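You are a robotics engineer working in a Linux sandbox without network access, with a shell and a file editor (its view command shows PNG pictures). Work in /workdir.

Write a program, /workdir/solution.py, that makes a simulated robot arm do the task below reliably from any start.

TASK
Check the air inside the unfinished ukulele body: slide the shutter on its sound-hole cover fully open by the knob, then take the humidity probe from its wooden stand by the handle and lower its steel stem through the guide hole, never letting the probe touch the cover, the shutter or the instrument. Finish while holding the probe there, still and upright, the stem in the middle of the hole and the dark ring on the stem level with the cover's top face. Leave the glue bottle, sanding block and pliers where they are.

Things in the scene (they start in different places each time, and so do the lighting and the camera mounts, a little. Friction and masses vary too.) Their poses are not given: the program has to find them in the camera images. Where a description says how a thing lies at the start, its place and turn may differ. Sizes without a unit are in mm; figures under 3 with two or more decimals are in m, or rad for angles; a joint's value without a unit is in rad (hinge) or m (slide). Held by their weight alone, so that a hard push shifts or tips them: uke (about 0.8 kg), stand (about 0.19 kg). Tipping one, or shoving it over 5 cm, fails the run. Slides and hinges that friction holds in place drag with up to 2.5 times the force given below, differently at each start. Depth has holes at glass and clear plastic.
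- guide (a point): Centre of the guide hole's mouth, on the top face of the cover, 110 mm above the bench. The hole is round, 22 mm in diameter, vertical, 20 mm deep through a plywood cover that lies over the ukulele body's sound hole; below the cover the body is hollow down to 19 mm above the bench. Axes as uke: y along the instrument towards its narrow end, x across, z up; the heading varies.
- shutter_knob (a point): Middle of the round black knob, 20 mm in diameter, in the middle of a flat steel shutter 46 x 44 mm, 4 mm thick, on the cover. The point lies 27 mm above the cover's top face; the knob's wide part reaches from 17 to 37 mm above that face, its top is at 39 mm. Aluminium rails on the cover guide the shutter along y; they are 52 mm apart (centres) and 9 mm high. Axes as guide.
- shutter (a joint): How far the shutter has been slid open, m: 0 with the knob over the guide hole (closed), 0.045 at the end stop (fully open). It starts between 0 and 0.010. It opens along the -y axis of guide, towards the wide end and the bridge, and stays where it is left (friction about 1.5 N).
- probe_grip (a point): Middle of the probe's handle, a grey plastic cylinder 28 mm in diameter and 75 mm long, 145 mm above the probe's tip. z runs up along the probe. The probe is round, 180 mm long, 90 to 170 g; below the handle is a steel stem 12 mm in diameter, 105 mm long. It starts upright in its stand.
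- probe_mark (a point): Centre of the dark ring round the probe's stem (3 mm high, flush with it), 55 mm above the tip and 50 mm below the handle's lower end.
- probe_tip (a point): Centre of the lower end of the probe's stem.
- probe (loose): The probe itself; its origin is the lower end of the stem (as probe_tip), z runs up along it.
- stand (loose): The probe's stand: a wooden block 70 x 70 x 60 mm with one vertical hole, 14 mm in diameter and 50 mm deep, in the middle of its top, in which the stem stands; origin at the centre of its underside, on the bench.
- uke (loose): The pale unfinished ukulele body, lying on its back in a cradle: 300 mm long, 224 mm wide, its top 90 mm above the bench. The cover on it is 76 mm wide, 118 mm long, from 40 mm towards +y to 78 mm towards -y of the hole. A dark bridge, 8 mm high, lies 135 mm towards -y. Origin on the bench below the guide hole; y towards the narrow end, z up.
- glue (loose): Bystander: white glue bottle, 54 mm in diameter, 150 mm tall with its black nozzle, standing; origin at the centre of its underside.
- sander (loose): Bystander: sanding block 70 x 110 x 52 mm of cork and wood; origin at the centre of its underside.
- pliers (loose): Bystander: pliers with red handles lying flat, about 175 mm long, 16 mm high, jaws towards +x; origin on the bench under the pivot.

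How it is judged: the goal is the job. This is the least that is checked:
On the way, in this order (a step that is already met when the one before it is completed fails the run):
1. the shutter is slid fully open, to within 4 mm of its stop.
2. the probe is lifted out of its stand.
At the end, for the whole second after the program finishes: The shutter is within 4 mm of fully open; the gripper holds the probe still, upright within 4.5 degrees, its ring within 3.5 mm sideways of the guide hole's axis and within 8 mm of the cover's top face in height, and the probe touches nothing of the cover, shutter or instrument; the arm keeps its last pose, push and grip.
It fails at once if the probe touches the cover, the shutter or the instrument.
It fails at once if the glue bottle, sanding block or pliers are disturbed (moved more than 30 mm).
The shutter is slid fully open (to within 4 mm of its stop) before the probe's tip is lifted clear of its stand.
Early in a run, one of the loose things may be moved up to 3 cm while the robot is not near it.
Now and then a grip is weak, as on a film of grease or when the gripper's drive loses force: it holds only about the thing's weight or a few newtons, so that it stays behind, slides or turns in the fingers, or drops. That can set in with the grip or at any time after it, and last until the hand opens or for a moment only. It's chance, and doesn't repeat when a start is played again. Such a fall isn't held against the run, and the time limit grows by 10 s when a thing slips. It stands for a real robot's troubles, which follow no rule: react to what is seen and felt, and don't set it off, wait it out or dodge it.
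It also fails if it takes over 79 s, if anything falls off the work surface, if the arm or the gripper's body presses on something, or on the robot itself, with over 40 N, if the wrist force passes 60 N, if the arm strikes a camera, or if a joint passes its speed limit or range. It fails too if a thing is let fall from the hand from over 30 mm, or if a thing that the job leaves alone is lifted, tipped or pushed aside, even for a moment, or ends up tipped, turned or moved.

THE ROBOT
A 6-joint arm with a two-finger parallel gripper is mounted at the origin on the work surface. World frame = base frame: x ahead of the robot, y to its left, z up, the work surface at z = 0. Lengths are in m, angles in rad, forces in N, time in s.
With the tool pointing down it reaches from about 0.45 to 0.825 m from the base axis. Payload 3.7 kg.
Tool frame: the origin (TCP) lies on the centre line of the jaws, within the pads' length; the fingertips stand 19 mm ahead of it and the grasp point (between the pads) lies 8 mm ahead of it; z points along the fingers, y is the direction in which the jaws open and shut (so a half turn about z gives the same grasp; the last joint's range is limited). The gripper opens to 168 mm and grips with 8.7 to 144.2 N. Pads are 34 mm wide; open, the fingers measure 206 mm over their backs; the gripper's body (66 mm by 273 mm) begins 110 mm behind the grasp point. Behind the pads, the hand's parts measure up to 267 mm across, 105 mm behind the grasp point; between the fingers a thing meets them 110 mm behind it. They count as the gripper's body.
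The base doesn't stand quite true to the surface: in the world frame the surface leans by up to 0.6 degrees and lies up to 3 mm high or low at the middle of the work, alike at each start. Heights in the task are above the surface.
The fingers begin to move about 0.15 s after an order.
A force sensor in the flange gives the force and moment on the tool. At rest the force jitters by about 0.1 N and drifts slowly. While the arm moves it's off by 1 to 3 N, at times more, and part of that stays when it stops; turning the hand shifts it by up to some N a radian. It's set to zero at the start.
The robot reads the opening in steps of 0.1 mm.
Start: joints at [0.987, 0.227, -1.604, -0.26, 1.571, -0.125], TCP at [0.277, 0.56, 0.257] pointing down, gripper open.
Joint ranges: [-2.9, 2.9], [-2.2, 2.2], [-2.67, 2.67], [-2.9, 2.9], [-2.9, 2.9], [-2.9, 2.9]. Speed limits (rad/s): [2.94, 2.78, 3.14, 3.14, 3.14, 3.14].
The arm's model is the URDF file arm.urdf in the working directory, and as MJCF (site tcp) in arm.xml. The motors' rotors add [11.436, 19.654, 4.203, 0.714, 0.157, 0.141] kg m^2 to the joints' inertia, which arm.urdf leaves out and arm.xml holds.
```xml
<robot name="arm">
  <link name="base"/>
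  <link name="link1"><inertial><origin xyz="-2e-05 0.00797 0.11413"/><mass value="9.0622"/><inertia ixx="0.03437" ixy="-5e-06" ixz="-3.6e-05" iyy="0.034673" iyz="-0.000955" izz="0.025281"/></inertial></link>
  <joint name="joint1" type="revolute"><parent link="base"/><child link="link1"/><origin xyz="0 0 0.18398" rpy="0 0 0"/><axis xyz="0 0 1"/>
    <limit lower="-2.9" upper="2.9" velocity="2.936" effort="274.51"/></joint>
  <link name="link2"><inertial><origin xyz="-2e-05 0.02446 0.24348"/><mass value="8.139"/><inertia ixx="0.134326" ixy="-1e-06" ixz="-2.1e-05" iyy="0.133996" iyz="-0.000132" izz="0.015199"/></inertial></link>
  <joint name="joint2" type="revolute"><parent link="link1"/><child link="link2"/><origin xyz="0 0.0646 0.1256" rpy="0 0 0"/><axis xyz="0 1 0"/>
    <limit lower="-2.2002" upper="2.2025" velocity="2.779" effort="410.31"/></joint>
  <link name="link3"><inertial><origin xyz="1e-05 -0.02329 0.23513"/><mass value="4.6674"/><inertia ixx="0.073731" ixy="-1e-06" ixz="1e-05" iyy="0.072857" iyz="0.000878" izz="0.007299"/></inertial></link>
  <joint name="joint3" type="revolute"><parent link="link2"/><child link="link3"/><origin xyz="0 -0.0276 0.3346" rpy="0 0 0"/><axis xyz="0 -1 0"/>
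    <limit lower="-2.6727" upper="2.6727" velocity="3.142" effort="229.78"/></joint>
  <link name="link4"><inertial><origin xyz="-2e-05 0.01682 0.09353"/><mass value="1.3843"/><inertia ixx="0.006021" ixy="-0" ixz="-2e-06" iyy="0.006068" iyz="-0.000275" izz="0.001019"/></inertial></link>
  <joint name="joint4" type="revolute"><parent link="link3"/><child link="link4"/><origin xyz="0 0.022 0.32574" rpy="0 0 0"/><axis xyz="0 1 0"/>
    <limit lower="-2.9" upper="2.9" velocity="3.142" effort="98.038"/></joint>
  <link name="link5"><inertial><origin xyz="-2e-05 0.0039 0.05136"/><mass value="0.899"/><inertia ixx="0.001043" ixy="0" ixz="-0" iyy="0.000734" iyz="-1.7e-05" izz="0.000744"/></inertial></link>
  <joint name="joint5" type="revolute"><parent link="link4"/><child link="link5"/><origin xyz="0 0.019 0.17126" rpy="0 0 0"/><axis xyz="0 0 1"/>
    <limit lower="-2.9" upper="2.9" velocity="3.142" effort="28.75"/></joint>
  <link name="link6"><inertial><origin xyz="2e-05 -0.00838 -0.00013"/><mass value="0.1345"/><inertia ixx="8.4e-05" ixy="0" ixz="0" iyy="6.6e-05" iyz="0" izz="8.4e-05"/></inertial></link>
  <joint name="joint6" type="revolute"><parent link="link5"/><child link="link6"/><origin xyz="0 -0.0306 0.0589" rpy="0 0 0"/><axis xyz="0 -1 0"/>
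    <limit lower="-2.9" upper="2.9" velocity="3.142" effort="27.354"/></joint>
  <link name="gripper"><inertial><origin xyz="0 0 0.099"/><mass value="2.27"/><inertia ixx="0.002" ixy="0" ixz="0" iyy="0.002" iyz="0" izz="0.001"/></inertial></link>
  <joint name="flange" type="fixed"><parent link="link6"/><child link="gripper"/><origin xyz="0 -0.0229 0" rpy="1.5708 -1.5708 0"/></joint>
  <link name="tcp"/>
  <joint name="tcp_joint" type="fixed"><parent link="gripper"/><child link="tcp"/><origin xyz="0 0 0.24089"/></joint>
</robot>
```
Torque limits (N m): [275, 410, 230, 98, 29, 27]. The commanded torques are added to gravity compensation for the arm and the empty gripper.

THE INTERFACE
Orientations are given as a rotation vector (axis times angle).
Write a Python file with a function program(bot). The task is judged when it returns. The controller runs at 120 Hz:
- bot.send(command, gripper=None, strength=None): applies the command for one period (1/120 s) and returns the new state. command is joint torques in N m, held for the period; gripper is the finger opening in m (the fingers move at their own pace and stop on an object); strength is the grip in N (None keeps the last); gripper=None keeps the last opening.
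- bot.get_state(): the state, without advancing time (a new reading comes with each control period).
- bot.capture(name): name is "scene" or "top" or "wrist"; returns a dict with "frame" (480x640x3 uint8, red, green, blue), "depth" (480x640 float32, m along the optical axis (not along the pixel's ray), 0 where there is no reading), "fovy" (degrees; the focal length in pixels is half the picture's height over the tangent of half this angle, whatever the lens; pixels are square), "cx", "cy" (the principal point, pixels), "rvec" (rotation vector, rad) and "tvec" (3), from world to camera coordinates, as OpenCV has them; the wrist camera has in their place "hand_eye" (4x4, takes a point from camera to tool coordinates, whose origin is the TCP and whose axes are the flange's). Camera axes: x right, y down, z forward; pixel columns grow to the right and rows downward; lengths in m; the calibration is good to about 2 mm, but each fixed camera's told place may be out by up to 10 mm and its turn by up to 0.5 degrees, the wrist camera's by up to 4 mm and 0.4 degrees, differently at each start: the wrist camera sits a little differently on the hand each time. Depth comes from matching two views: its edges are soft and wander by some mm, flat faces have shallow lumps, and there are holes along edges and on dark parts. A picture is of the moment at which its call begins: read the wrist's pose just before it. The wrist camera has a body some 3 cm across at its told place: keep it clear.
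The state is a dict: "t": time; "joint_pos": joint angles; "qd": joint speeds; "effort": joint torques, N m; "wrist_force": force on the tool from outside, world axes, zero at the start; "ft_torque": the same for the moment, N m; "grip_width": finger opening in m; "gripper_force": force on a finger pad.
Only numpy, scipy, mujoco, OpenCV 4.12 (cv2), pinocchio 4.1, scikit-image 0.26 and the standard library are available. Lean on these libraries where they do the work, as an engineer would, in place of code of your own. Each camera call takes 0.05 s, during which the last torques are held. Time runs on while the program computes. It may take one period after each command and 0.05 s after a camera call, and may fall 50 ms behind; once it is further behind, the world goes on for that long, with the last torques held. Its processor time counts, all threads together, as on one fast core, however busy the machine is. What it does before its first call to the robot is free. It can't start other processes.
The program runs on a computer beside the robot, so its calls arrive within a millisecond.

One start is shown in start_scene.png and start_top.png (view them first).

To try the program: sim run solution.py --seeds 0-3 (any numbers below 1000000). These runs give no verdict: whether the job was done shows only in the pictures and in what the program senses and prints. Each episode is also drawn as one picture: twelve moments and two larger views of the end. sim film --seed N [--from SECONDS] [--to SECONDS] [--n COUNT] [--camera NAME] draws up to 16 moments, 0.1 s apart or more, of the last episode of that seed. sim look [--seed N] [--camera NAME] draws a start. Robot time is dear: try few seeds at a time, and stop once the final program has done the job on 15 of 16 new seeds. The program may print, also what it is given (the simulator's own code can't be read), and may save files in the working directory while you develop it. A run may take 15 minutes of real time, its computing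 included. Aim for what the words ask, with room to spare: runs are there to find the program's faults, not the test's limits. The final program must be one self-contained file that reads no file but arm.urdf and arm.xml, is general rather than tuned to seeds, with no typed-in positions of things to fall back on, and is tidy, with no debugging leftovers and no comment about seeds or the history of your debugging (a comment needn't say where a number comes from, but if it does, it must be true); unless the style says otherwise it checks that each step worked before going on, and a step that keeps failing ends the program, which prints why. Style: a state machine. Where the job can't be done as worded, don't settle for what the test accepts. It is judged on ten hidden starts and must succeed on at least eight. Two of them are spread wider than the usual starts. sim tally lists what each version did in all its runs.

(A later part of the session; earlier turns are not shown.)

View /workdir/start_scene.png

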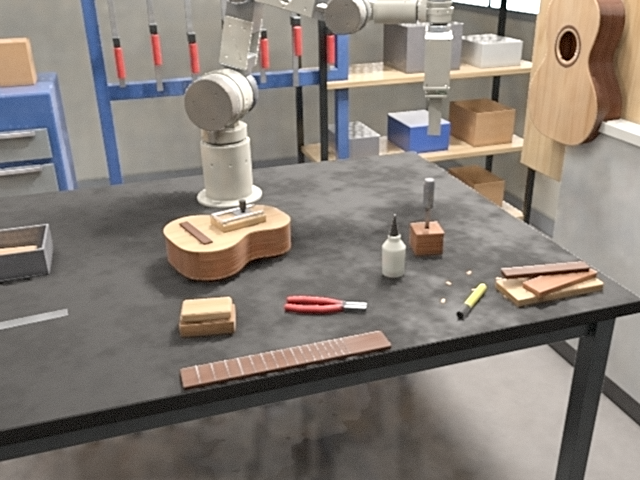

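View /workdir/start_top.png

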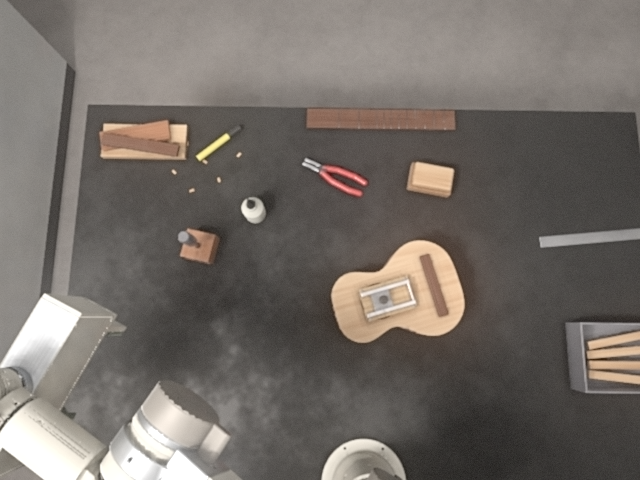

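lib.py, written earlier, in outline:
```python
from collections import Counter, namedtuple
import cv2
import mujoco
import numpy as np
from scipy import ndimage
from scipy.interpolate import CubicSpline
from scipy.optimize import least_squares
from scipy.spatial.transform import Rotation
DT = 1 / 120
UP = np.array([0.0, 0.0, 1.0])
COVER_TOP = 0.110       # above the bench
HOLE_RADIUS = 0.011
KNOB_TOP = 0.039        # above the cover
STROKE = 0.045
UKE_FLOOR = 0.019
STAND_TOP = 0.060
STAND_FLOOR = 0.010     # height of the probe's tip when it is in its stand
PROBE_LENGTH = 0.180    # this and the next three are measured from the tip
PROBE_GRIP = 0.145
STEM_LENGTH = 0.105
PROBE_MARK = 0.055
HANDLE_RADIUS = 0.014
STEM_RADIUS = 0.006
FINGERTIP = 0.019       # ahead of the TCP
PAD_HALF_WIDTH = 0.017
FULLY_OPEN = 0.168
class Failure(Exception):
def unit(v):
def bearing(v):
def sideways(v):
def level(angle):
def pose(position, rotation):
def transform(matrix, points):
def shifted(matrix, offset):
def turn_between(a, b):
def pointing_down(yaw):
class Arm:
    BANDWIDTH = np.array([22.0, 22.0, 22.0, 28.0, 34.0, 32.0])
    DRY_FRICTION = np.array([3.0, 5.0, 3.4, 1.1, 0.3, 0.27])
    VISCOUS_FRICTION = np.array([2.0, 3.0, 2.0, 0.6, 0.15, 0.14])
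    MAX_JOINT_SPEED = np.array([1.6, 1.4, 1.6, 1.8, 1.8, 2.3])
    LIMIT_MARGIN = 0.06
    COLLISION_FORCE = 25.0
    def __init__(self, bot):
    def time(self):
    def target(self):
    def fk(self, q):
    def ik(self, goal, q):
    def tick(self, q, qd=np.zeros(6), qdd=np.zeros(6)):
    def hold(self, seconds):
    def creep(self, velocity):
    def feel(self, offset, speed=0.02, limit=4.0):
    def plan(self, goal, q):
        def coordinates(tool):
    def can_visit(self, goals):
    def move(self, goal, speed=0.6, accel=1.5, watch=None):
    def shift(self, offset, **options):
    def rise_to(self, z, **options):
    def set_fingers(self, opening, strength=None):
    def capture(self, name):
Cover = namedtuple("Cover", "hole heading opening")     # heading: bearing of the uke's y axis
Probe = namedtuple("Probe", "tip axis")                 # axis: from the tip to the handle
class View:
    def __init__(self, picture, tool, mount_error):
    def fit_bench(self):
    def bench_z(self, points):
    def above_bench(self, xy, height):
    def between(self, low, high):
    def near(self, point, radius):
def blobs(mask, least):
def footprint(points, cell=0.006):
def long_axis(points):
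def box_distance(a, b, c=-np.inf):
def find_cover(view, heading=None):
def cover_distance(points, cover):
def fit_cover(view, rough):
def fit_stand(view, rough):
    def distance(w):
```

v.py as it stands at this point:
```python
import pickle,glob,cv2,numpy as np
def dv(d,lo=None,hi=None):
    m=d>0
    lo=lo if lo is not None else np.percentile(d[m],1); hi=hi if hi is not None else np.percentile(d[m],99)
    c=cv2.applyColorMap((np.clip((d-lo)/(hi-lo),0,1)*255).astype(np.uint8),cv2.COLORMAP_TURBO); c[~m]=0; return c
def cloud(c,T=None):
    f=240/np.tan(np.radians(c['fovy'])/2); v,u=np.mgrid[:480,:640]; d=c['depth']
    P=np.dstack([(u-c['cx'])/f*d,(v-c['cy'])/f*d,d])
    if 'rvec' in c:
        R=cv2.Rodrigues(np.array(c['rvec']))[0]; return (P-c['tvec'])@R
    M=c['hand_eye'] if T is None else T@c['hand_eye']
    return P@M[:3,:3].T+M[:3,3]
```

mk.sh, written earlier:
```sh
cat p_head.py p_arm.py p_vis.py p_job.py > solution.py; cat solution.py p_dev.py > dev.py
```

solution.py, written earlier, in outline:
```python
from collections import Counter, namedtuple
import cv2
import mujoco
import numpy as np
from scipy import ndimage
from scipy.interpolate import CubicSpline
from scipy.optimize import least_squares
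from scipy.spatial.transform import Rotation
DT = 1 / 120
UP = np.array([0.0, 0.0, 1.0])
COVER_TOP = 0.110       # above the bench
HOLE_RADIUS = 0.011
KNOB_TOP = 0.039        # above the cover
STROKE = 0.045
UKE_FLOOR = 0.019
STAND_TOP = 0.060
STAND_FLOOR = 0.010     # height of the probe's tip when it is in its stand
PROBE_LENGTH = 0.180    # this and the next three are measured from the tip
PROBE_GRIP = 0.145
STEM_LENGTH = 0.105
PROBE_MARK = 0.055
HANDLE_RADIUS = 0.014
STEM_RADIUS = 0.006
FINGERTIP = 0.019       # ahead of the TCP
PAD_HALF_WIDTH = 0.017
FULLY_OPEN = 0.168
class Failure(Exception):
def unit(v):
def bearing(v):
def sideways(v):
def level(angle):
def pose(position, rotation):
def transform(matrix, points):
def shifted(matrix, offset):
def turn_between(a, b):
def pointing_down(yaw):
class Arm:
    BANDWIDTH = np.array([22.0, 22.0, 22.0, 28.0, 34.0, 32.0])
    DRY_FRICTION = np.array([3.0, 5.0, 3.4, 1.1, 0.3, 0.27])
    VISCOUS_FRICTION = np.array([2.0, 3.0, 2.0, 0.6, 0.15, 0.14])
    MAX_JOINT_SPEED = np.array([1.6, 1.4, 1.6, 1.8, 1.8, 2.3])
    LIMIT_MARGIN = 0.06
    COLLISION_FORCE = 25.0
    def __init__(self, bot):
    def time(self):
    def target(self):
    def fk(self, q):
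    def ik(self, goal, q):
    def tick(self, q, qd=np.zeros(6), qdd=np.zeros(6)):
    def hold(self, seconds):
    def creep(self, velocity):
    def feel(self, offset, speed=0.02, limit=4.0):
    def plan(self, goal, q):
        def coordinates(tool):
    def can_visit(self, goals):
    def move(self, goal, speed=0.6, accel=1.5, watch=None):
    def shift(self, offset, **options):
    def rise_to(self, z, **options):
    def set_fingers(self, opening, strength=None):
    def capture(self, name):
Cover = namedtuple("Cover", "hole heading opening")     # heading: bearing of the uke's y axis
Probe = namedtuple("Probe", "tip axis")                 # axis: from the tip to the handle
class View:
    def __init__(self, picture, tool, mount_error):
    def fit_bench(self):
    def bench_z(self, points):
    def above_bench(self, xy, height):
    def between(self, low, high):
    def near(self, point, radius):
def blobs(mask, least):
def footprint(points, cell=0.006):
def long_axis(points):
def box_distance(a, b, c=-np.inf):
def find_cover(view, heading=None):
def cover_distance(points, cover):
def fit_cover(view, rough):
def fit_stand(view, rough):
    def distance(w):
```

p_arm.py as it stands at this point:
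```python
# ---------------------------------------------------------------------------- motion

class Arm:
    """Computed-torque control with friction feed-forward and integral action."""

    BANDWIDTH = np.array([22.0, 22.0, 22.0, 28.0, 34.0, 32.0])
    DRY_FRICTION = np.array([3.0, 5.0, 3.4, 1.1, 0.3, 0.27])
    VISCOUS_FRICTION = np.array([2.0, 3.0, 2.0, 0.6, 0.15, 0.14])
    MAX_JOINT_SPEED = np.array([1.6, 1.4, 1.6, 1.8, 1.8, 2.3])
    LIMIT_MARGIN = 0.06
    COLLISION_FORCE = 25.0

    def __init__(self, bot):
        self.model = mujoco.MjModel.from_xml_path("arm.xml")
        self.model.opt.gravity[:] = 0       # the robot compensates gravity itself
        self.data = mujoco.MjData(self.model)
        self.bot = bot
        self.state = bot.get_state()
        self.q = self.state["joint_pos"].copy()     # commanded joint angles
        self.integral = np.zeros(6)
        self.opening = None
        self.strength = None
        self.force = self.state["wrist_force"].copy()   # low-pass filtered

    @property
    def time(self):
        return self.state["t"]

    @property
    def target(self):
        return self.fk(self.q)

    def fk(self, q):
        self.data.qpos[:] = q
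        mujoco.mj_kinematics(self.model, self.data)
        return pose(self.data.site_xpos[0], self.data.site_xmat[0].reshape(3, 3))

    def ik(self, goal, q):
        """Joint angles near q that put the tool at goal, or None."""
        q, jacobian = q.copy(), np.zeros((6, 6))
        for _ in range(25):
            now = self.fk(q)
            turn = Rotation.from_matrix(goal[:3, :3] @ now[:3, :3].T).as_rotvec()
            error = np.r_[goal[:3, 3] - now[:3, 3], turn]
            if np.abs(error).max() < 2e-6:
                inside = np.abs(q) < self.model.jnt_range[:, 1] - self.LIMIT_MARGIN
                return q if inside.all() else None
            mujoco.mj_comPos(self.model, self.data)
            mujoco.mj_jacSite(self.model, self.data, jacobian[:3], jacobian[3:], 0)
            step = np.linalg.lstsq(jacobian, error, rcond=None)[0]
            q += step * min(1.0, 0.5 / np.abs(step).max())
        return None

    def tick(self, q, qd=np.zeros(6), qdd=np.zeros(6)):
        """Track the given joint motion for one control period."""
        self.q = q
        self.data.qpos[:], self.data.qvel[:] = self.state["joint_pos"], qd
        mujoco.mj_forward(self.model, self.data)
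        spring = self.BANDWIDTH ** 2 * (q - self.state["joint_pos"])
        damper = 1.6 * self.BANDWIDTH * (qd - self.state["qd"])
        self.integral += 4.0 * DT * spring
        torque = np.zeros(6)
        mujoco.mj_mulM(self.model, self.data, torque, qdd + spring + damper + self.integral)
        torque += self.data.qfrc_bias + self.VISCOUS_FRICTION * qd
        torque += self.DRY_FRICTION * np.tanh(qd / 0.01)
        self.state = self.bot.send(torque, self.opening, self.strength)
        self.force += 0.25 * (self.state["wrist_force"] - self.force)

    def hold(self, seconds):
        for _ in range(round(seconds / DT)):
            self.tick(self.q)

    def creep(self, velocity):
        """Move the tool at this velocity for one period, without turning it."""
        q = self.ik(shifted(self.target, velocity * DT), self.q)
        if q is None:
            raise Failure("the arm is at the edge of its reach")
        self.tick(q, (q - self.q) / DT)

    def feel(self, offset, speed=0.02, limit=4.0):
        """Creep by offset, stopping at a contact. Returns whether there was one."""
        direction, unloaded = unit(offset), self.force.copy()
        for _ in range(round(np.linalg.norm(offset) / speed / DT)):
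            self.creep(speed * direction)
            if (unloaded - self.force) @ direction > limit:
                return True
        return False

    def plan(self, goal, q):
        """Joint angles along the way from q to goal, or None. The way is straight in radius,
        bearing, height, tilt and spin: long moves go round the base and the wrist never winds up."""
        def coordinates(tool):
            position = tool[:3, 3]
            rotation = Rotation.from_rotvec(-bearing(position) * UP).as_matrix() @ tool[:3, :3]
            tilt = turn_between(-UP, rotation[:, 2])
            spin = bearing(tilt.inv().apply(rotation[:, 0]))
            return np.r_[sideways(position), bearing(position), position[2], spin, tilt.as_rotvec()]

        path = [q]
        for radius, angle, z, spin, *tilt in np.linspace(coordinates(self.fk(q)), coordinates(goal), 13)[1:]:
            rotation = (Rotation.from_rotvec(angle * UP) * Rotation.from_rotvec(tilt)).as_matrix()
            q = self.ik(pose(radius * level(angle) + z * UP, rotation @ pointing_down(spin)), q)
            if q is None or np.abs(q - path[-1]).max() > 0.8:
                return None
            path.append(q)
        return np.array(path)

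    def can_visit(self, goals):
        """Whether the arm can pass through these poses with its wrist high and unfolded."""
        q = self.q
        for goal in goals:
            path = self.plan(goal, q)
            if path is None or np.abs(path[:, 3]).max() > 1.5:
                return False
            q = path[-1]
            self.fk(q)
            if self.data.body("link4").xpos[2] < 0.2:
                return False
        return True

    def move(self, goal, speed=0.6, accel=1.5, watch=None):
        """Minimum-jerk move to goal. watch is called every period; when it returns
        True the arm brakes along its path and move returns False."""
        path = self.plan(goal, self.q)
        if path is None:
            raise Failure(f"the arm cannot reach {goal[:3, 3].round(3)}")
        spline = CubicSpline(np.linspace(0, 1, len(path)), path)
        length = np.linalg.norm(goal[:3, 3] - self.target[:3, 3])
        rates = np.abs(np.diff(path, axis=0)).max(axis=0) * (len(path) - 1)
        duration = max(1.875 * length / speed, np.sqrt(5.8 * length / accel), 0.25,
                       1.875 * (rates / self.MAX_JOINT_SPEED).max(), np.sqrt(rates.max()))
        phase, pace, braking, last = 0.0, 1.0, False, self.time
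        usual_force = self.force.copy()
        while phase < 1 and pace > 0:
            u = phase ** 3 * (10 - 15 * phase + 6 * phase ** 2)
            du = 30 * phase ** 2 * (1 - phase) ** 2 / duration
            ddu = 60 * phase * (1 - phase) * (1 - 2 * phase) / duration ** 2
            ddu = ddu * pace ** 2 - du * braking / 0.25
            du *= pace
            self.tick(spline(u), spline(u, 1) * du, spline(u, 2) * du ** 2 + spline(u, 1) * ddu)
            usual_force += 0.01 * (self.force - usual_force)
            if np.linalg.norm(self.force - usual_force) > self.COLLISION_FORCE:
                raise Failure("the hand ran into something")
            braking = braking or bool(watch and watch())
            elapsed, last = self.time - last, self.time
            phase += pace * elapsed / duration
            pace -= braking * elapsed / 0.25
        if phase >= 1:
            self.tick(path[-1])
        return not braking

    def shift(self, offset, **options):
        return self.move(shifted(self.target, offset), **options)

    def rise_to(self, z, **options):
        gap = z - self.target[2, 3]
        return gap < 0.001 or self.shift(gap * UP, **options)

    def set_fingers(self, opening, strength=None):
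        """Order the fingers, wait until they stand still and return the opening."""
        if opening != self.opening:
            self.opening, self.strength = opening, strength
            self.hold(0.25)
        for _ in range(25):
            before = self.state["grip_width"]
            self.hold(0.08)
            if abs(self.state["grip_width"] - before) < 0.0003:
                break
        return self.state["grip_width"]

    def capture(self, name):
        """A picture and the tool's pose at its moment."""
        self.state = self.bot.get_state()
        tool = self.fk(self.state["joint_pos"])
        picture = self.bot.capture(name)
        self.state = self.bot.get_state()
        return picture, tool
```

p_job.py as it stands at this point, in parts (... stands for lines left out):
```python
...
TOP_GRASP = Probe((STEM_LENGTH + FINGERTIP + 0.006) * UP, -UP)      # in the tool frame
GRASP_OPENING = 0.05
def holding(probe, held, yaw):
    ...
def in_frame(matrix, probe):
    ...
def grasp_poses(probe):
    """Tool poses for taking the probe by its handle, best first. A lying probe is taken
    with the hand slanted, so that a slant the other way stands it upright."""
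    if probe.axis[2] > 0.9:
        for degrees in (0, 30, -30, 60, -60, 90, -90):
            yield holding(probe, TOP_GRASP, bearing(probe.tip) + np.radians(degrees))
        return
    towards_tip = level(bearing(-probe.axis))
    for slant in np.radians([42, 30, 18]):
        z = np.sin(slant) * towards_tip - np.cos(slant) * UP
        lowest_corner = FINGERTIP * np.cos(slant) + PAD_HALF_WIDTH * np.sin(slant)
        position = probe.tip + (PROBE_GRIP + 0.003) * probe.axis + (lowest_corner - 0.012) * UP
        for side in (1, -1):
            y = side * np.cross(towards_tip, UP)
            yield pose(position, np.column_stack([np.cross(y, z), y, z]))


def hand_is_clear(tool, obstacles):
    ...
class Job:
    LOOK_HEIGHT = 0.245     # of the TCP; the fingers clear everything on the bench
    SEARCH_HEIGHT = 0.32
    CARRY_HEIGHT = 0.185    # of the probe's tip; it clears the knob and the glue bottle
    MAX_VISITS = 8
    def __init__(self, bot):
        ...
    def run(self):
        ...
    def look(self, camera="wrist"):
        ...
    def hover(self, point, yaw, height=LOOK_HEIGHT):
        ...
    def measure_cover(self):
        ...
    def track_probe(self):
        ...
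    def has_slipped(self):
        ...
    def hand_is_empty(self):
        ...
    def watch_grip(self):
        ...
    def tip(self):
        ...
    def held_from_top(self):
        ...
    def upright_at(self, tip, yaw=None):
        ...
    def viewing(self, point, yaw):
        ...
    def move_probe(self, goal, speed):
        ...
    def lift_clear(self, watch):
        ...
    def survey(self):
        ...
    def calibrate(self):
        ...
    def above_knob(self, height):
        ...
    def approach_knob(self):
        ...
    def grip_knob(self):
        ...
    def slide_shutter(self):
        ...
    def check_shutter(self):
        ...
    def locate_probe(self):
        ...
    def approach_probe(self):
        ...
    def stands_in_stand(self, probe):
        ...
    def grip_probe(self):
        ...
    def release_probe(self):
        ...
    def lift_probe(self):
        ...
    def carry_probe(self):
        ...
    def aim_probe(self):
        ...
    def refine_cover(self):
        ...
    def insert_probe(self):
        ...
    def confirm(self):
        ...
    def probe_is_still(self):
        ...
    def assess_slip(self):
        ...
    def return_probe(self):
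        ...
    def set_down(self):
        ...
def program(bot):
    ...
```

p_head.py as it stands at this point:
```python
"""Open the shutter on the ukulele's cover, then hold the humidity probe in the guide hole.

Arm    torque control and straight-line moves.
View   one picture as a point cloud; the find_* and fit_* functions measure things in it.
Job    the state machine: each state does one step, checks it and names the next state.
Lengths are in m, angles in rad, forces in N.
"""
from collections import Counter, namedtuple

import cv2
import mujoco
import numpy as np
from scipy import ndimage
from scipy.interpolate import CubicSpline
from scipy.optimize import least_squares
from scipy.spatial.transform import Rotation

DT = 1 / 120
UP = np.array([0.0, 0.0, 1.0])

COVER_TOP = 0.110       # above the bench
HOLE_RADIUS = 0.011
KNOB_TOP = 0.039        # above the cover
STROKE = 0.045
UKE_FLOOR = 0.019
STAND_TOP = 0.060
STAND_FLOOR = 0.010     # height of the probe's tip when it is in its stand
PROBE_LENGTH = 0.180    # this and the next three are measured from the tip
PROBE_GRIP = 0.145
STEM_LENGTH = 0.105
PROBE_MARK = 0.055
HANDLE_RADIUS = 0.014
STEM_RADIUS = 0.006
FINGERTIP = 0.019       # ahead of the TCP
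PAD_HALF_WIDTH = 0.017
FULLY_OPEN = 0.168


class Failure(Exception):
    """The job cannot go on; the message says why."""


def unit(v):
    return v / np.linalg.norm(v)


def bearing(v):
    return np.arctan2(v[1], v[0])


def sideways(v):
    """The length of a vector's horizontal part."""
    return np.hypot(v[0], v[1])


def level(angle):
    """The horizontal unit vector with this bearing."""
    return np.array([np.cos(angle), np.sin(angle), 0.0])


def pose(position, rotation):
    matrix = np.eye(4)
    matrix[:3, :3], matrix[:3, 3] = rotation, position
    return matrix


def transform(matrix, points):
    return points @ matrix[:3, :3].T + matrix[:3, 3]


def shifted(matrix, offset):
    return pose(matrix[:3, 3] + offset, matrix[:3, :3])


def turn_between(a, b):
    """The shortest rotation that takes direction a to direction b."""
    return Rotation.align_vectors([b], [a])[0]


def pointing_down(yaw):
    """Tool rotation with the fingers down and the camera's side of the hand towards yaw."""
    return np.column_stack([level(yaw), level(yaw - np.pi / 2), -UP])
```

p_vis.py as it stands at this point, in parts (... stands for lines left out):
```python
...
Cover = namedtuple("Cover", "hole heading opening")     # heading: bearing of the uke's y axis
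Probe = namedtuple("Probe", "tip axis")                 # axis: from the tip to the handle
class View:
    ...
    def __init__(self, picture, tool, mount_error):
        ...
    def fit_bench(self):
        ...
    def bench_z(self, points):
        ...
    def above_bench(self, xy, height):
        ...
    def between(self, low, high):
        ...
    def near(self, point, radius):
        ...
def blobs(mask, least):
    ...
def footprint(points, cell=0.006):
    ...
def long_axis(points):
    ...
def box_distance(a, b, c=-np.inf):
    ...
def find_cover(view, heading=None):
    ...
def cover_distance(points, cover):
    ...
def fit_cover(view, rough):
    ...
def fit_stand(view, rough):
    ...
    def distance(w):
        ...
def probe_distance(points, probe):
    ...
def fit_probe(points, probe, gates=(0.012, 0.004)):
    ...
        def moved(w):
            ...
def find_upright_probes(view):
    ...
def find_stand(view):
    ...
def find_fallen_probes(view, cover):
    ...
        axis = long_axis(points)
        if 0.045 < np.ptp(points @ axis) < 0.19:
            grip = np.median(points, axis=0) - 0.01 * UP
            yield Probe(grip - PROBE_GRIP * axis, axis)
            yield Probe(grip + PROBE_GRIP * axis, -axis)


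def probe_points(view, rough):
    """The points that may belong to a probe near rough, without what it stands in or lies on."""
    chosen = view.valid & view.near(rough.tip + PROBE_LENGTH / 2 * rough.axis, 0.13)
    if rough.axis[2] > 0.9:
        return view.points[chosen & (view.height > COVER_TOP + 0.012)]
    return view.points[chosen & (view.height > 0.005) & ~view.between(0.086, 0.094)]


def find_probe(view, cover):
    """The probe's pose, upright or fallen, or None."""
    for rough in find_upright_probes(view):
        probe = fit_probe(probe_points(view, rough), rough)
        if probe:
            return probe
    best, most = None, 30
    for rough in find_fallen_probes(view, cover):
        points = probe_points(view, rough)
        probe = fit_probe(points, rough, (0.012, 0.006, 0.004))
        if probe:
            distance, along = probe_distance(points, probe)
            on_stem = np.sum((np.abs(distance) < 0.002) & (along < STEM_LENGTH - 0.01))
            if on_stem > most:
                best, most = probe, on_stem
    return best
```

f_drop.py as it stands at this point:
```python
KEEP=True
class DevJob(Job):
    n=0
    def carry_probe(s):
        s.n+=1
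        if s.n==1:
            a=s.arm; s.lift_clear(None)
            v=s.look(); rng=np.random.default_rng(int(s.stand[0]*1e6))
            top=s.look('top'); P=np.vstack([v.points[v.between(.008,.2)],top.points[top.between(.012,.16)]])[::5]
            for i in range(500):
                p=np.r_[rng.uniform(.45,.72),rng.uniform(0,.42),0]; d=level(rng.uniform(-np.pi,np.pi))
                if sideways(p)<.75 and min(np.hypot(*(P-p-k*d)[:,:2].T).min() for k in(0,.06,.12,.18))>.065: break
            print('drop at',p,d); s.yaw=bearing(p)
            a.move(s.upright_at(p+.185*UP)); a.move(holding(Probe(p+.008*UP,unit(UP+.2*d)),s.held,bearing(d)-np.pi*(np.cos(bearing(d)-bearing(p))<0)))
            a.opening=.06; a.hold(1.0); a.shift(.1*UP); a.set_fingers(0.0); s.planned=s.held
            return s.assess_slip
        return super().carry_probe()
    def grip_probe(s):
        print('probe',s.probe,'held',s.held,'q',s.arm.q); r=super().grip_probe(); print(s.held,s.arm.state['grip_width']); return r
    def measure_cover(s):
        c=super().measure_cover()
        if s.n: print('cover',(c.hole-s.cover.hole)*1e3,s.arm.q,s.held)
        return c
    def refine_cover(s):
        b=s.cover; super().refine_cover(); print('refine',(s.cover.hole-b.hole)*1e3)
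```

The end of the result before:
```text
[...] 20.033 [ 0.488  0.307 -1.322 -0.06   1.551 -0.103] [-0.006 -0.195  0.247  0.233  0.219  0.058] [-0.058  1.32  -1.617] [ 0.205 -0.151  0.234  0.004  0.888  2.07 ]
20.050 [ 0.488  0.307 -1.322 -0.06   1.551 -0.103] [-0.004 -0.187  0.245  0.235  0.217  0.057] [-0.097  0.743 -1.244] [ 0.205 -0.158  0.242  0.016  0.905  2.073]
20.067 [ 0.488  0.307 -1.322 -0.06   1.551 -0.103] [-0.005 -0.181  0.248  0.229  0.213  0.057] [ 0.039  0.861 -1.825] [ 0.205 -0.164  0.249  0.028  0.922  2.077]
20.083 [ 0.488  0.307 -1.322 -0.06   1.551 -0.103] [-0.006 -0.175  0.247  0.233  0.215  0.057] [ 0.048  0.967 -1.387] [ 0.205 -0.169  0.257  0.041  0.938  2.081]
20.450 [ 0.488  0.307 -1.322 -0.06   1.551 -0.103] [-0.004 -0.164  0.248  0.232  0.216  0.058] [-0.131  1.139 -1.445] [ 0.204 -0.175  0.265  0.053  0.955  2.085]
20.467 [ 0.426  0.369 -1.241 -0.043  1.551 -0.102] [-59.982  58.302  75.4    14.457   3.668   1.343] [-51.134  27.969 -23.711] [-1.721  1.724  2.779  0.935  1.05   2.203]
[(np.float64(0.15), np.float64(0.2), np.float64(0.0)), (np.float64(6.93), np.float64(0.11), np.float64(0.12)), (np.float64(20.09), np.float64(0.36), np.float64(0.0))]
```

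```bash
cd /workdir; python - <<'E'
s=open('p_arm.py').read()
s=s.replace('''        phase, pace, braking, last = 0.0, 1.0, False, self.time
''','''        self.tick(self.q)       # so that time spent computing is not counted as time moved
        phase, pace, braking, last = 0.0, 1.0, False, self.time
''')
s=s.replace('''        spring = self.BANDWIDTH ** 2 * (q - self.state["joint_pos"])
''','''        error = q - self.state["joint_pos"]
        spring = self.BANDWIDTH ** 2 * error
''')
s=s.replace('''        self.integral += 4.0 * DT * spring
''','''        settled = (qd == 0) & (np.abs(error) < 3e-4)    # do not wind up against stiction
        self.integral += 4.0 * DT * spring * ~settled
''')
open('p_arm.py','w').write(s)
E
cat > t8.py <<'E'
from lib import *
import pickle,sys,lib,glob;sys.modules['program']=lib
np.set_printoptions(precision=2,suppress=True,linewidth=200)
ims=[]
for f in sorted(glob.glob('d/r*.pkl')):
    o=pickle.load(open(f,'rb'))
    cs=[x for x in o['caps'] if x[1]=='wrist' and x[4] is not None]
    if not cs: continue
    t,n,c,T,h=cs[-1];print(f,h.tip*1e3,h.axis*1e3,o['mount']*1e3)
    M=shifted(c['hand_eye'],-o['mount']);fo=240/np.tan(np.radians(c['fovy'])/2)
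    im=cv2.resize(c['frame'][230:300,270:330,::-1],None,fx=6,fy=6,interpolation=cv2.INTER_CUBIC)
    for hh,col in((h,(0,0,255)),(Probe(h.tip*[1,0,1],h.axis*[1,0,1]),(0,255,0))):
      for ss in(0.002,.055):
        for a in np.linspace(-1.6,1.6,9):
            C=transform(np.linalg.inv(M),hh.tip+ss*hh.axis+.006*level(a));p=C[:2]/C[2]*fo+[c['cx'],c['cy']]
            cv2.circle(im,tuple(((p-[270,230])*6+2.5).round().astype(int)),2,col,-1)
    ims.append(im)
ims+=[ims[0]*0]*(-len(ims)%5)
cv2.imwrite('m.png',np.vstack([np.hstack(ims[i:i+5]) for i in range(0,len(ims),5)]))
E
python t8.py
```

View /workdir/m.png

```text
d/r113740.pkl [ -0.75  -1.64 130.37] [   7.83   18.09 -999.81] [ 1.69 -0.63  0.  ]
d/r122970.pkl [ -1.07  -0.35 134.85] [   6.85    6.57 -999.95] [3.19 1.26 0.  ]
d/r149648.pkl [ -0.94   0.61 130.28] [   4.53   -1.33 -999.99] [1.27 2.01 0.  ]
d/r529872.pkl [ -0.27   0.65 130.14] [   1.22   -5.38 -999.98] [-2.38  1.53  0.  ]
d/r63511.pkl [ -0.66  -0.31 129.97] [   3.38    3.03 -999.99] [-0.65 -0.31  0.  ]
d/r75647.pkl [ -0.32   0.62 130.07] [   3.16   -2.38 -999.99] [ 0.78  0.31 -0.  ]
d/r84808.pkl [  0.99  -0.47 134.7 ] [  -4.23    0.41 -999.99] [-0.6  -0.32 -0.  ]
d/r93032.pkl [  0.7    0.08 130.22] [  -5.06   -5.97 -999.97] [-2.76  2.82  0.  ]
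d/r93260.pkl [  0.23  -1.31 130.15] [  -1.83   17.5  -999.85] [-1.9  -3.11 -0.  ]
d/r98533.pkl [ -0.9   -0.17 130.18] [   9.28    6.   -999.94] [-0.08  1.    0.  ]
```

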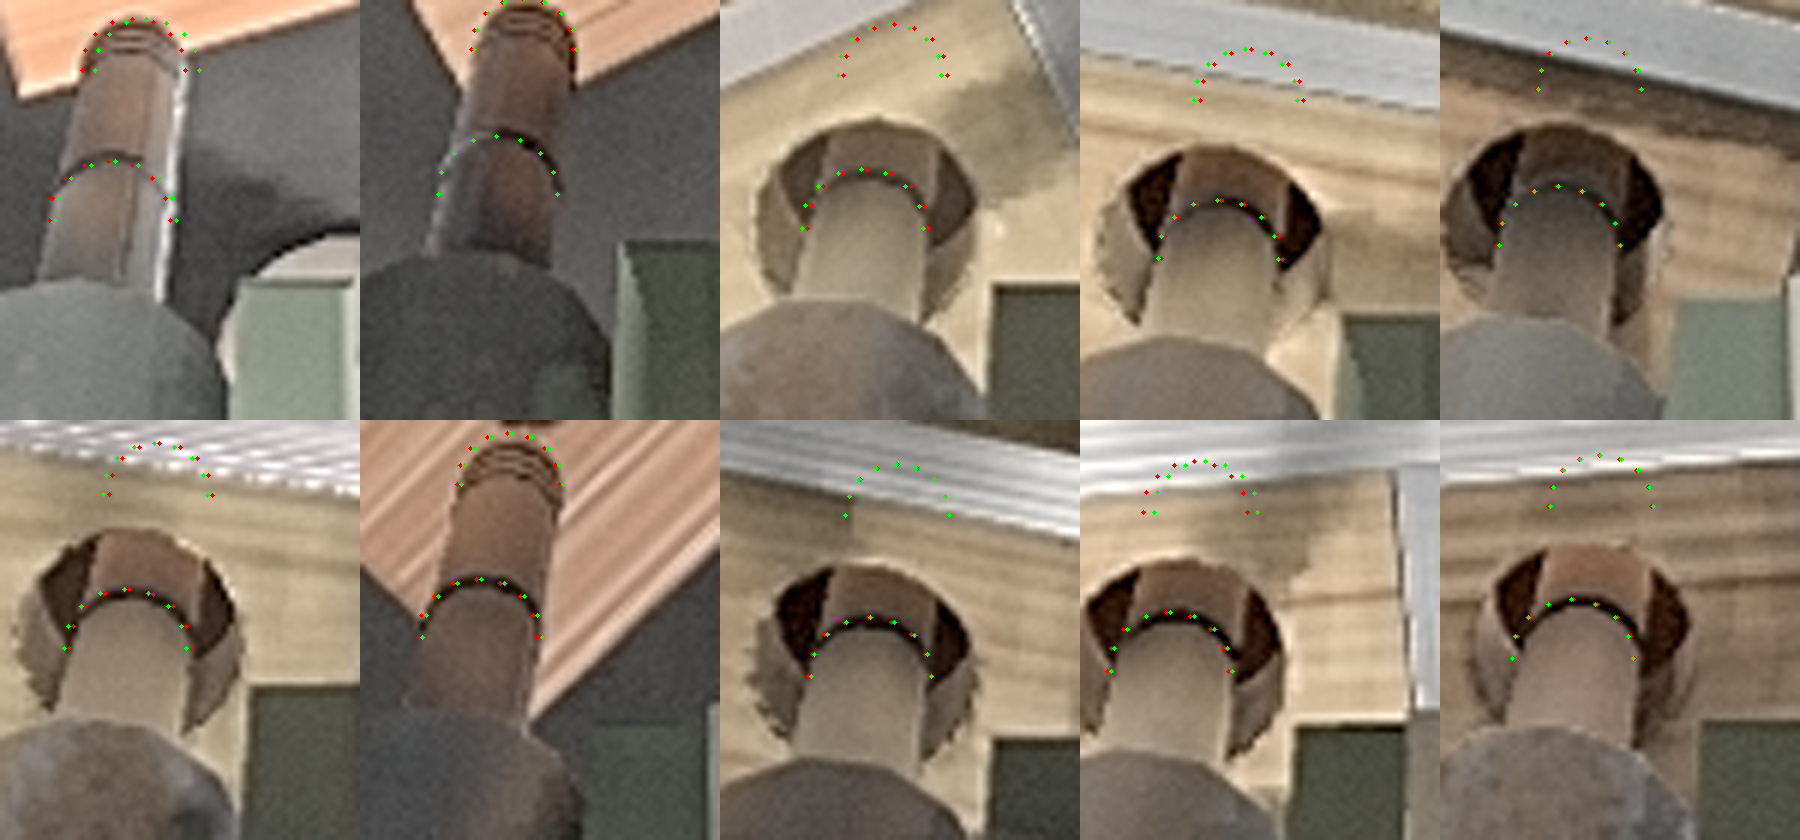

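```bash
cd /workdir; sh mk.sh; cat dev.py f_drop.py > dev_d.py; sim run dev_d.py --seeds 12
```

```text
seed 12: ran (29.51 s, 0.62 s of it while the program computed)
  peaks (forces smoothed over 0.04 s; joint_speed as a share of its limit): {'wrist_N': 7.68, 'joint_speed': 0.73}
  printed:
    [0.0 survey] [0.2 calibrate] [7.1 approach_knob] [7.7 grip_knob] [9.2 slide_shutter] [11.4 check_shutter] [13.1 locate_probe] [14.8 approach_probe] [16.7 grip_probe] probe Probe(tip=array([0.5503, 0.3687, 0.0098]), axis=array([-0.0195,  0.0133,  0.9997])) held Probe(tip=array([ 0.  , -0.  ,  0.13]), axis=array([ 0., -0., -1.])) q [ 0.4886  0.3477 -1.5436 -0.3315  1.5499 -0.1018]
    Probe(tip=array([-0.002 , -0.0021,  0.1302]), axis=array([ 0.0151,  0.0239, -0.9996])) 0.027120000000000002
    [18.1 lift_probe] [19.2 carry_probe] drop at [0.6901 0.12   0.    ] [-0.4001  0.9165  0.    ]
    [25.3 assess_slip] The probe has dropped.
    [25.8 locate_probe] [27.2 approach_probe] Stopped: the probe lies where the hand cannot take it safely
    key 113740
seed 12 drawn, picture: /workdir/pics/film_17_12.png
1 run
```

View /workdir/pics/film_17_12.png

```bash
cd /workdir; cat > t9.py <<'E'
import solution
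from solution import *
import pickle,sys,time;sys.modules['program']=solution
np.set_printoptions(precision=3,suppress=True,linewidth=200)
o=pickle.load(open(sys.argv[1],'rb'))
class B:
    def get_state(s):return dict(joint_pos=o['log'][-1,1:7],wrist_force=np.zeros(3))
a=Arm(B())
def V(i):
    t,n,c,T,h=o['caps'][i];v=View(c,T,o['mount']);v.fit_bench();return v
v=V(5);cover=fit_cover(v,find_cover(v,1.5))
v=V(-1);t=time.time();probe=find_probe(v,cover);print(probe,time.time()-t)
ob=v.points[v.between(0.008, 0.21) & (v.points[..., 2] < .215)];ob=ob[probe_distance(ob, probe)[0] > 0.008]
for g in grasp_poses(probe):
    st=shifted(g,-.09*g[:3,2]);ov=shifted(st,(.22-st[2,3])*UP);p=a.plan(ov,a.q)
    print(g[:3,3],hand_is_clear(shifted(g,.004*UP),ob),a.can_visit([ov,st,g]),None if p is None else (p[-1],a.ik(g,p[-1])))
E
python t9.py d/r113740.pkl
```

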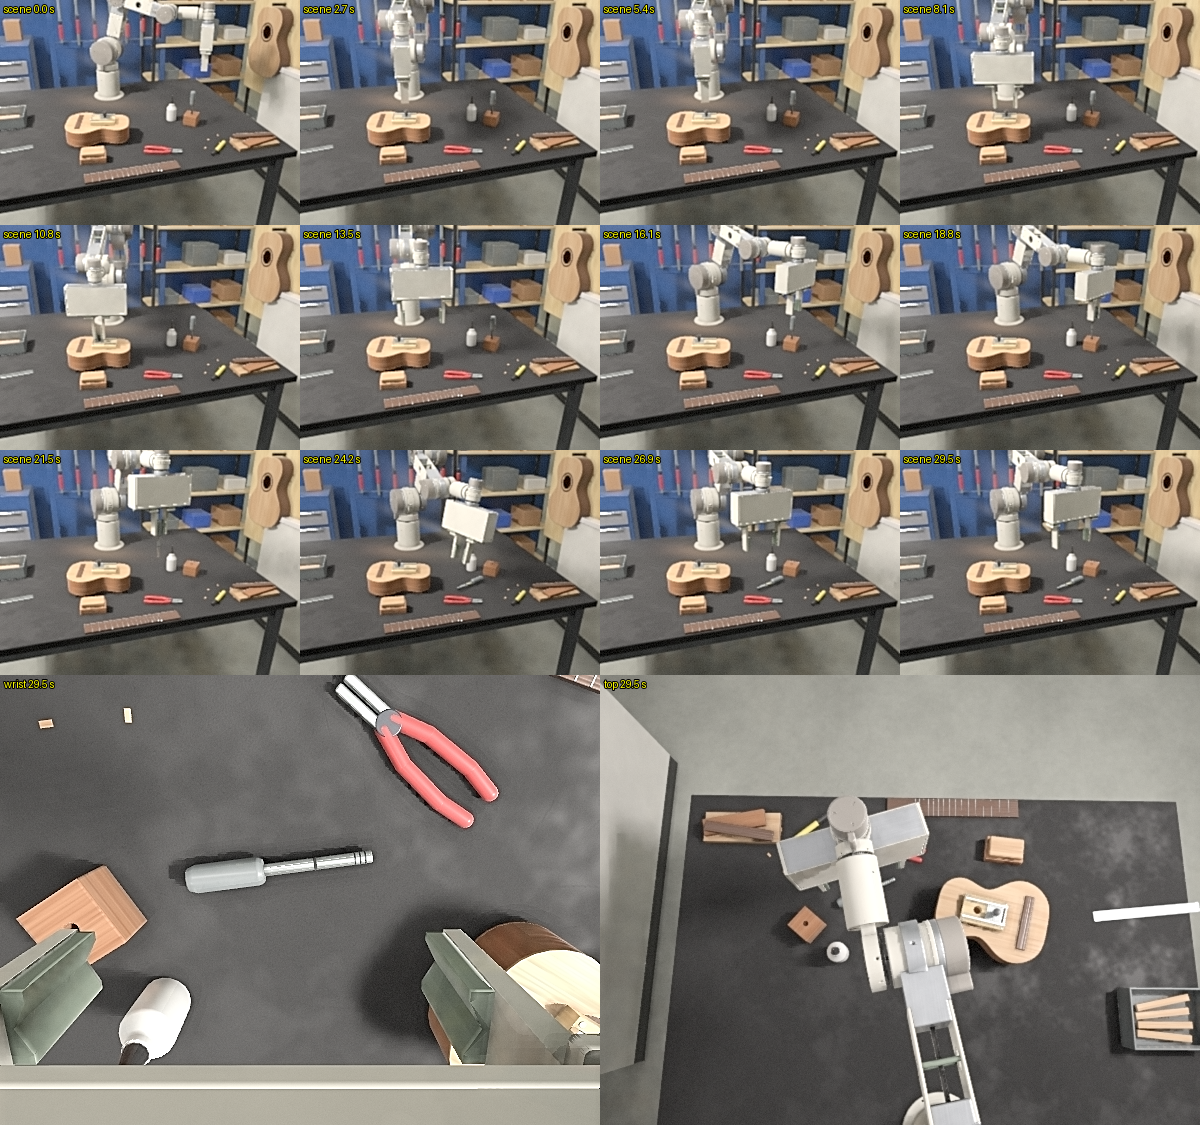

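```text
Probe(tip=array([0.688, 0.126, 0.014]), axis=array([-0.429,  0.903, -0.001])) 0.1161038875579834
[0.624 0.26  0.028] False True (array([ 0.654,  0.553, -1.371, -0.167,  0.858,  1.852]), array([ 0.569,  0.872, -1.585, -0.773,  0.845,  1.74 ]))
[0.624 0.26  0.028] False True (array([ 0.654,  0.553, -1.371, -0.167,  0.858, -1.29 ]), array([ 0.569,  0.872, -1.585, -0.773,  0.845, -1.401]))
[0.624 0.26  0.027] False True (array([ 0.563,  0.483, -1.449, -0.293,  1.051,  1.709]), array([ 0.497,  0.811, -1.638, -0.847,  1.048,  1.633]))
[0.624 0.26  0.027] False True (array([ 0.563,  0.483, -1.449, -0.293,  1.051, -1.433]), array([ 0.497,  0.811, -1.638, -0.847,  1.048, -1.508]))
[0.624 0.26  0.026] False True (array([ 0.455,  0.433, -1.49 , -0.348,  1.257,  1.584]), array([ 0.414,  0.765, -1.67 , -0.873,  1.257,  1.54 ]))
[0.624 0.26  0.026] False True (array([ 0.455,  0.433, -1.49 , -0.348,  1.257, -1.558]), array([ 0.414,  0.765, -1.67 , -0.873,  1.257, -1.601]))
```

```bash
cd /workdir; python - <<'E'
s=open('p_job.py').read()
s=s.replace('''    for slant in np.radians([42, 30, 18]):
''','''    for side, slant, along in product((1, -1), np.radians([42, 30, 20]), (0.142, 0.124)):
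''')
s=s.replace('''        position = probe.tip + (PROBE_GRIP + 0.003) * probe.axis + (lowest_corner - 0.012) * UP
        for side in (1, -1):
            y = side * np.cross(towards_tip, UP)
            yield pose(position, np.column_stack([np.cross(y, z), y, z]))
''','''        position = probe.tip + along * probe.axis + (lowest_corner - 0.012) * UP
        y = side * np.cross(towards_tip, UP)
        yield pose(position, np.column_stack([np.cross(y, z), y, z]))
''')
open('p_job.py','w').write(s)
s=open('p_head.py').read()
s=s.replace("namedtuple\n","namedtuple\nfrom itertools import product\n")
open('p_head.py','w').write(s)
E
sh mk.sh; python t9.py d/r113740.pkl | cut -c1-50; cat dev.py f_drop.py > dev_d.py; sim run dev_d.py --seeds 13-14
```

```text
Probe(tip=array([0.688, 0.126, 0.014]), axis=array
[0.627 0.255 0.028] False True (array([ 0.646,  0.
[0.634 0.238 0.028] False True (array([ 0.621,  0.
[0.627 0.255 0.027] False True (array([ 0.554,  0.
[0.634 0.238 0.027] False True (array([ 0.528,  0.
[0.627 0.255 0.026] False True (array([ 0.465,  0.
[0.634 0.238 0.026] False True (array([ 0.439,  0.
[0.627 0.255 0.028] False True (array([ 0.646,  0.
[0.634 0.238 0.028] False True (array([ 0.621,  0.
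[0.627 0.255 0.027] False True (array([ 0.554,  0.
[0.634 0.238 0.027] False True (array([ 0.528,  0.
[0.627 0.255 0.026] False True (array([ 0.465,  0.
[0.634 0.238 0.026] False True (array([ 0.439,  0.
seed 13: ran (28.63 s, 0.53 s of it while the program computed)
  peaks (forces smoothed over 0.04 s; joint_speed as a share of its limit): {'wrist_N': 7.23, 'joint_speed': 0.73}
  printed:
    [0.0 survey] [0.2 calibrate] [7.1 approach_knob] [7.7 grip_knob] [9.2 slide_shutter] [11.5 check_shutter] [13.2 locate_probe] [14.6 approach_probe] [16.5 grip_probe] probe Probe(tip=array([0.6498, 0.2101, 0.0088]), axis=array([-0.02  ,  0.0104,  0.9997])) held Probe(tip=array([ 0.  , -0.  ,  0.13]), axis=array([ 0.,  0., -1.])) q [ 0.2091  0.3984 -1.481  -0.3261  1.5564 -0.1037]
    Probe(tip=array([-0.0022, -0.0007,  0.1299]), axis=array([ 0.0136,  0.0038, -0.9999])) 0.027
    [17.9 lift_probe] [19.0 carry_probe] drop at [0.5767 0.3848 0.    ] [-0.1474  0.9891  0.    ]
    [24.7 assess_slip] The probe has dropped.
    [25.1 locate_probe] [26.3 approach_probe] Stopped: the probe lies where the hand cannot take it safely
    key 133765
seed 14: ran (28.57 s, 1.15 s of it while the program computed)
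  peaks (forces smoothed over 0.04 s; joint_speed as a share of its limit): {'wrist_N': 7.09, 'joint_speed': 0.73}
  printed:
    [0.0 survey] [0.2 calibrate] [7.1 approach_knob] [7.8 grip_knob] [9.2 slide_shutter] [11.8 check_shutter] [13.5 locate_probe] [14.9 approach_probe] [16.9 grip_probe] probe Probe(tip=array([0.5651, 0.3396, 0.007 ]), axis=array([-0.0031, -0.0091,  1.    ])) held Probe(tip=array([0.  , 0.  , 0.13]), axis=array([ 0.,  0., -1.])) q [ 0.417   0.3425 -1.556  -0.3341  1.5778 -0.1241]
    Probe(tip=array([-0.0014,  0.0014,  0.1299]), axis=array([ 0.0097, -0.0049, -0.9999])) 0.027
    [18.3 lift_probe] [19.3 carry_probe] drop at [0.4798 0.4143 0.    ] [0.9129 0.4081 0.    ]
    [24.9 assess_slip] The probe has dropped.
    [25.3 locate_probe] [26.2 approach_probe] Stopped: the probe lies where the hand cannot take it safely
    key 102971
seed 13 drawn, picture: /workdir/pics/film_19_13.png
seed 14 drawn, picture: /workdir/pics/film_19_14.png
2 run
```

```bash
cd /workdir; cat >> t9.py <<'E'
g=next(grasp_poses(probe));L=transform(np.linalg.inv(shifted(g,.004*UP)),ob);x,y,z=L.T
for m in((np.abs(x) < 0.022) & (np.abs(y) < .05) & (z < FINGERTIP + 0.003),(np.abs(x) < 0.042) & (np.abs(y) < 0.145) & (z < -0.088),(np.abs(x - 0.1) < 0.035) & (np.abs(y) < 0.06) & (z < -0.17)): print(m.sum(),ob[m][:8])
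from v import dv
ims=[o['caps'][-1][2]['frame'][...,::-1],cv2.resize(dv(v.height+1,.99,1.25),None,fx=2,fy=2,interpolation=0)]
cv2.imwrite('m.png',np.hstack(ims))
E
for k in 113740 133765 102971; do python t9.py d/r$k.pkl | grep -v array; done
```

View /workdir/m.png

```text
2 [[0.588 0.347 0.163]
 [0.58  0.355 0.167]]
464 [[0.571 0.36  0.105]
 [0.572 0.358 0.106]
 [0.588 0.347 0.163]
 [0.58  0.355 0.167]
 [0.552 0.337 0.096]
 [0.552 0.336 0.101]
 [0.53  0.318 0.133]
 [0.551 0.309 0.165]]
1 [[0.618 0.322 0.208]]
[0.561 0.536 0.024] True False None
[0.563 0.518 0.024] True False None
[0.561 0.536 0.023] True False None
[0.563 0.518 0.023] True False None
[0.561 0.536 0.022] True False None
[0.563 0.518 0.022] True False None
[0.561 0.536 0.024] True False None
[0.563 0.518 0.024] True False None
[0.561 0.536 0.023] True False None
[0.563 0.518 0.023] True False None
[0.561 0.536 0.022] True False None
[0.563 0.518 0.022] True False None
0 []
1 [[0.463 0.586 0.153]]
0 []
[0.612 0.479 0.023] True False None
[0.596 0.471 0.023] True False None
[0.612 0.479 0.022] True False None
[0.596 0.471 0.022] True False None
[0.612 0.479 0.021] True False None
[0.596 0.471 0.021] True False None
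[0.612 0.479 0.023] True False None
[0.596 0.471 0.023] True False None
[0.612 0.479 0.022] True False None
[0.596 0.471 0.022] True False None
[0.612 0.479 0.021] True False None
[0.596 0.471 0.021] True False None
0 []
0 []
0 []
```

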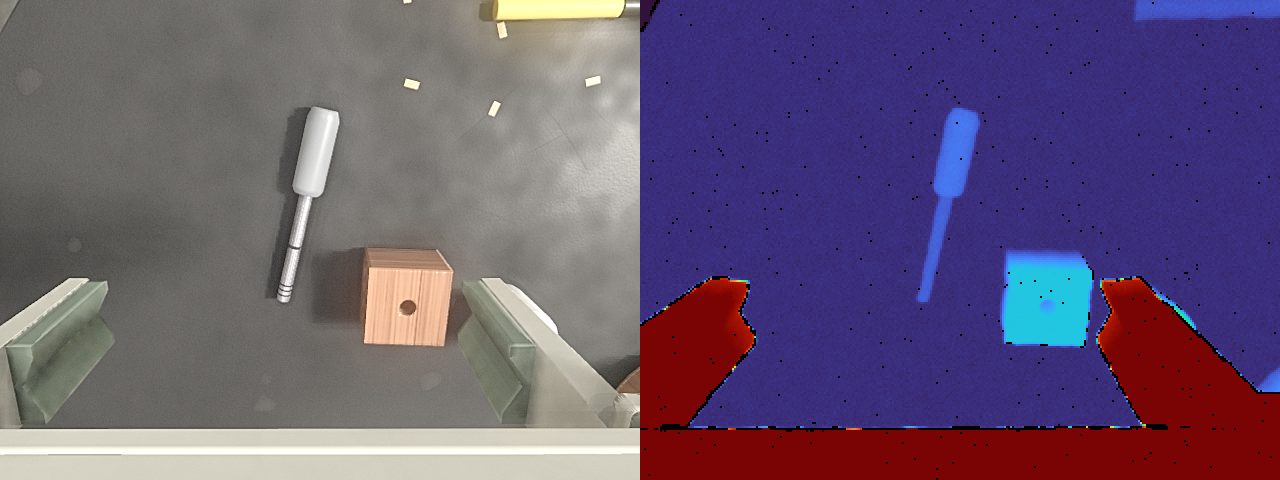

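```bash
cd /workdir; python - <<'E'
s=open('p_vis.py').read()
a=s.index('def probe_points');b=s.index('def find_probe(')
s=s[:a]+'''def probe_points(view, rough, cover):
    """The points that may belong to a probe near rough, without what it stands in or lies on."""
    lowest = STAND_TOP + 0.006 if rough.axis[2] > 0.9 else 0.005
    chosen = (view.height > lowest) & view.near(rough.tip + PROBE_LENGTH / 2 * rough.axis, 0.13)
    on_uke = view.between(0.086, 0.094) & view.near(cover.hole, 0.2)
    points = view.points[chosen & ~on_uke]
    return points[cover_distance(points, cover) > 0.004]


'''+s[b:]
s=s.replace("probe_points(view, rough)","probe_points(view, rough, cover)")
open('p_vis.py','w').write(s)
s=open('f_drop.py').read()
s=s.replace("sideways(p)<.75 and","sideways(p)<.72 and .45<sideways(p+.14*d)<.68 and")
open('f_drop.py','w').write(s)
E
sh mk.sh; cat dev.py f_drop.py > dev_d.py; sim run dev_d.py --seeds 13-14
```

```text
seed 13: ran (29.18 s, 0.8 s of it while the program computed)
  peaks (forces smoothed over 0.04 s; joint_speed as a share of its limit): {'wrist_N': 7.46, 'joint_speed': 0.73}
  printed:
    [0.0 survey] [0.2 calibrate] [7.4 approach_knob] [8.0 grip_knob] [9.4 slide_shutter] [11.6 check_shutter] [13.3 locate_probe] [14.8 approach_probe] [16.8 grip_probe] probe Probe(tip=array([0.6487, 0.2105, 0.0089]), axis=array([-0.0131,  0.0102,  0.9999])) held Probe(tip=array([ 0.  , -0.  ,  0.13]), axis=array([ 0., -0., -1.])) q [ 0.2088  0.404  -1.4676 -0.3115  1.5581 -0.1051]
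    Probe(tip=array([-0.0013, -0.0004,  0.13  ]), axis=array([ 0.0061,  0.0007, -1.    ])) 0.027
    [18.2 lift_probe] [19.3 carry_probe] drop at [0.5272 0.0595 0.    ] [-0.025   0.9997  0.    ]
    [25.2 assess_slip] The probe has dropped.
    [25.6 locate_probe] [27.0 approach_probe] Stopped: the probe lies where the hand cannot take it safely
    key 133765
seed 14: ran (23.12 s, 0.45 s of it while the program computed)
  peaks (forces smoothed over 0.04 s; joint_speed as a share of its limit): {'wrist_N': 26.89, 'joint_speed': 0.73}
  printed:
    [0.0 survey] [0.2 calibrate] [7.0 approach_knob] [7.7 grip_knob] [9.2 slide_shutter] [11.8 check_shutter] [13.5 locate_probe] [14.9 approach_probe] [16.8 grip_probe] probe Probe(tip=array([0.5647, 0.3393, 0.0071]), axis=array([-0.0011, -0.004 ,  1.    ])) held Probe(tip=array([ 0.  , -0.  ,  0.13]), axis=array([ 0., -0., -1.])) q [ 0.4198  0.3463 -1.5478 -0.3259  1.574  -0.1212]
    Probe(tip=array([-0.0003,  0.0014,  0.1299]), axis=array([ 0.0022, -0.0049, -1.    ])) 0.027
    [18.2 lift_probe] [19.3 carry_probe] drop at [0.5523 0.2888 0.    ] [-0.5137 -0.858   0.    ]
    Stopped: the hand ran into something
    key 102971
seed 13 drawn, picture: /workdir/pics/film_21_13.png
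seed 14 drawn, picture: /workdir/pics/film_21_14.png
2 run
```

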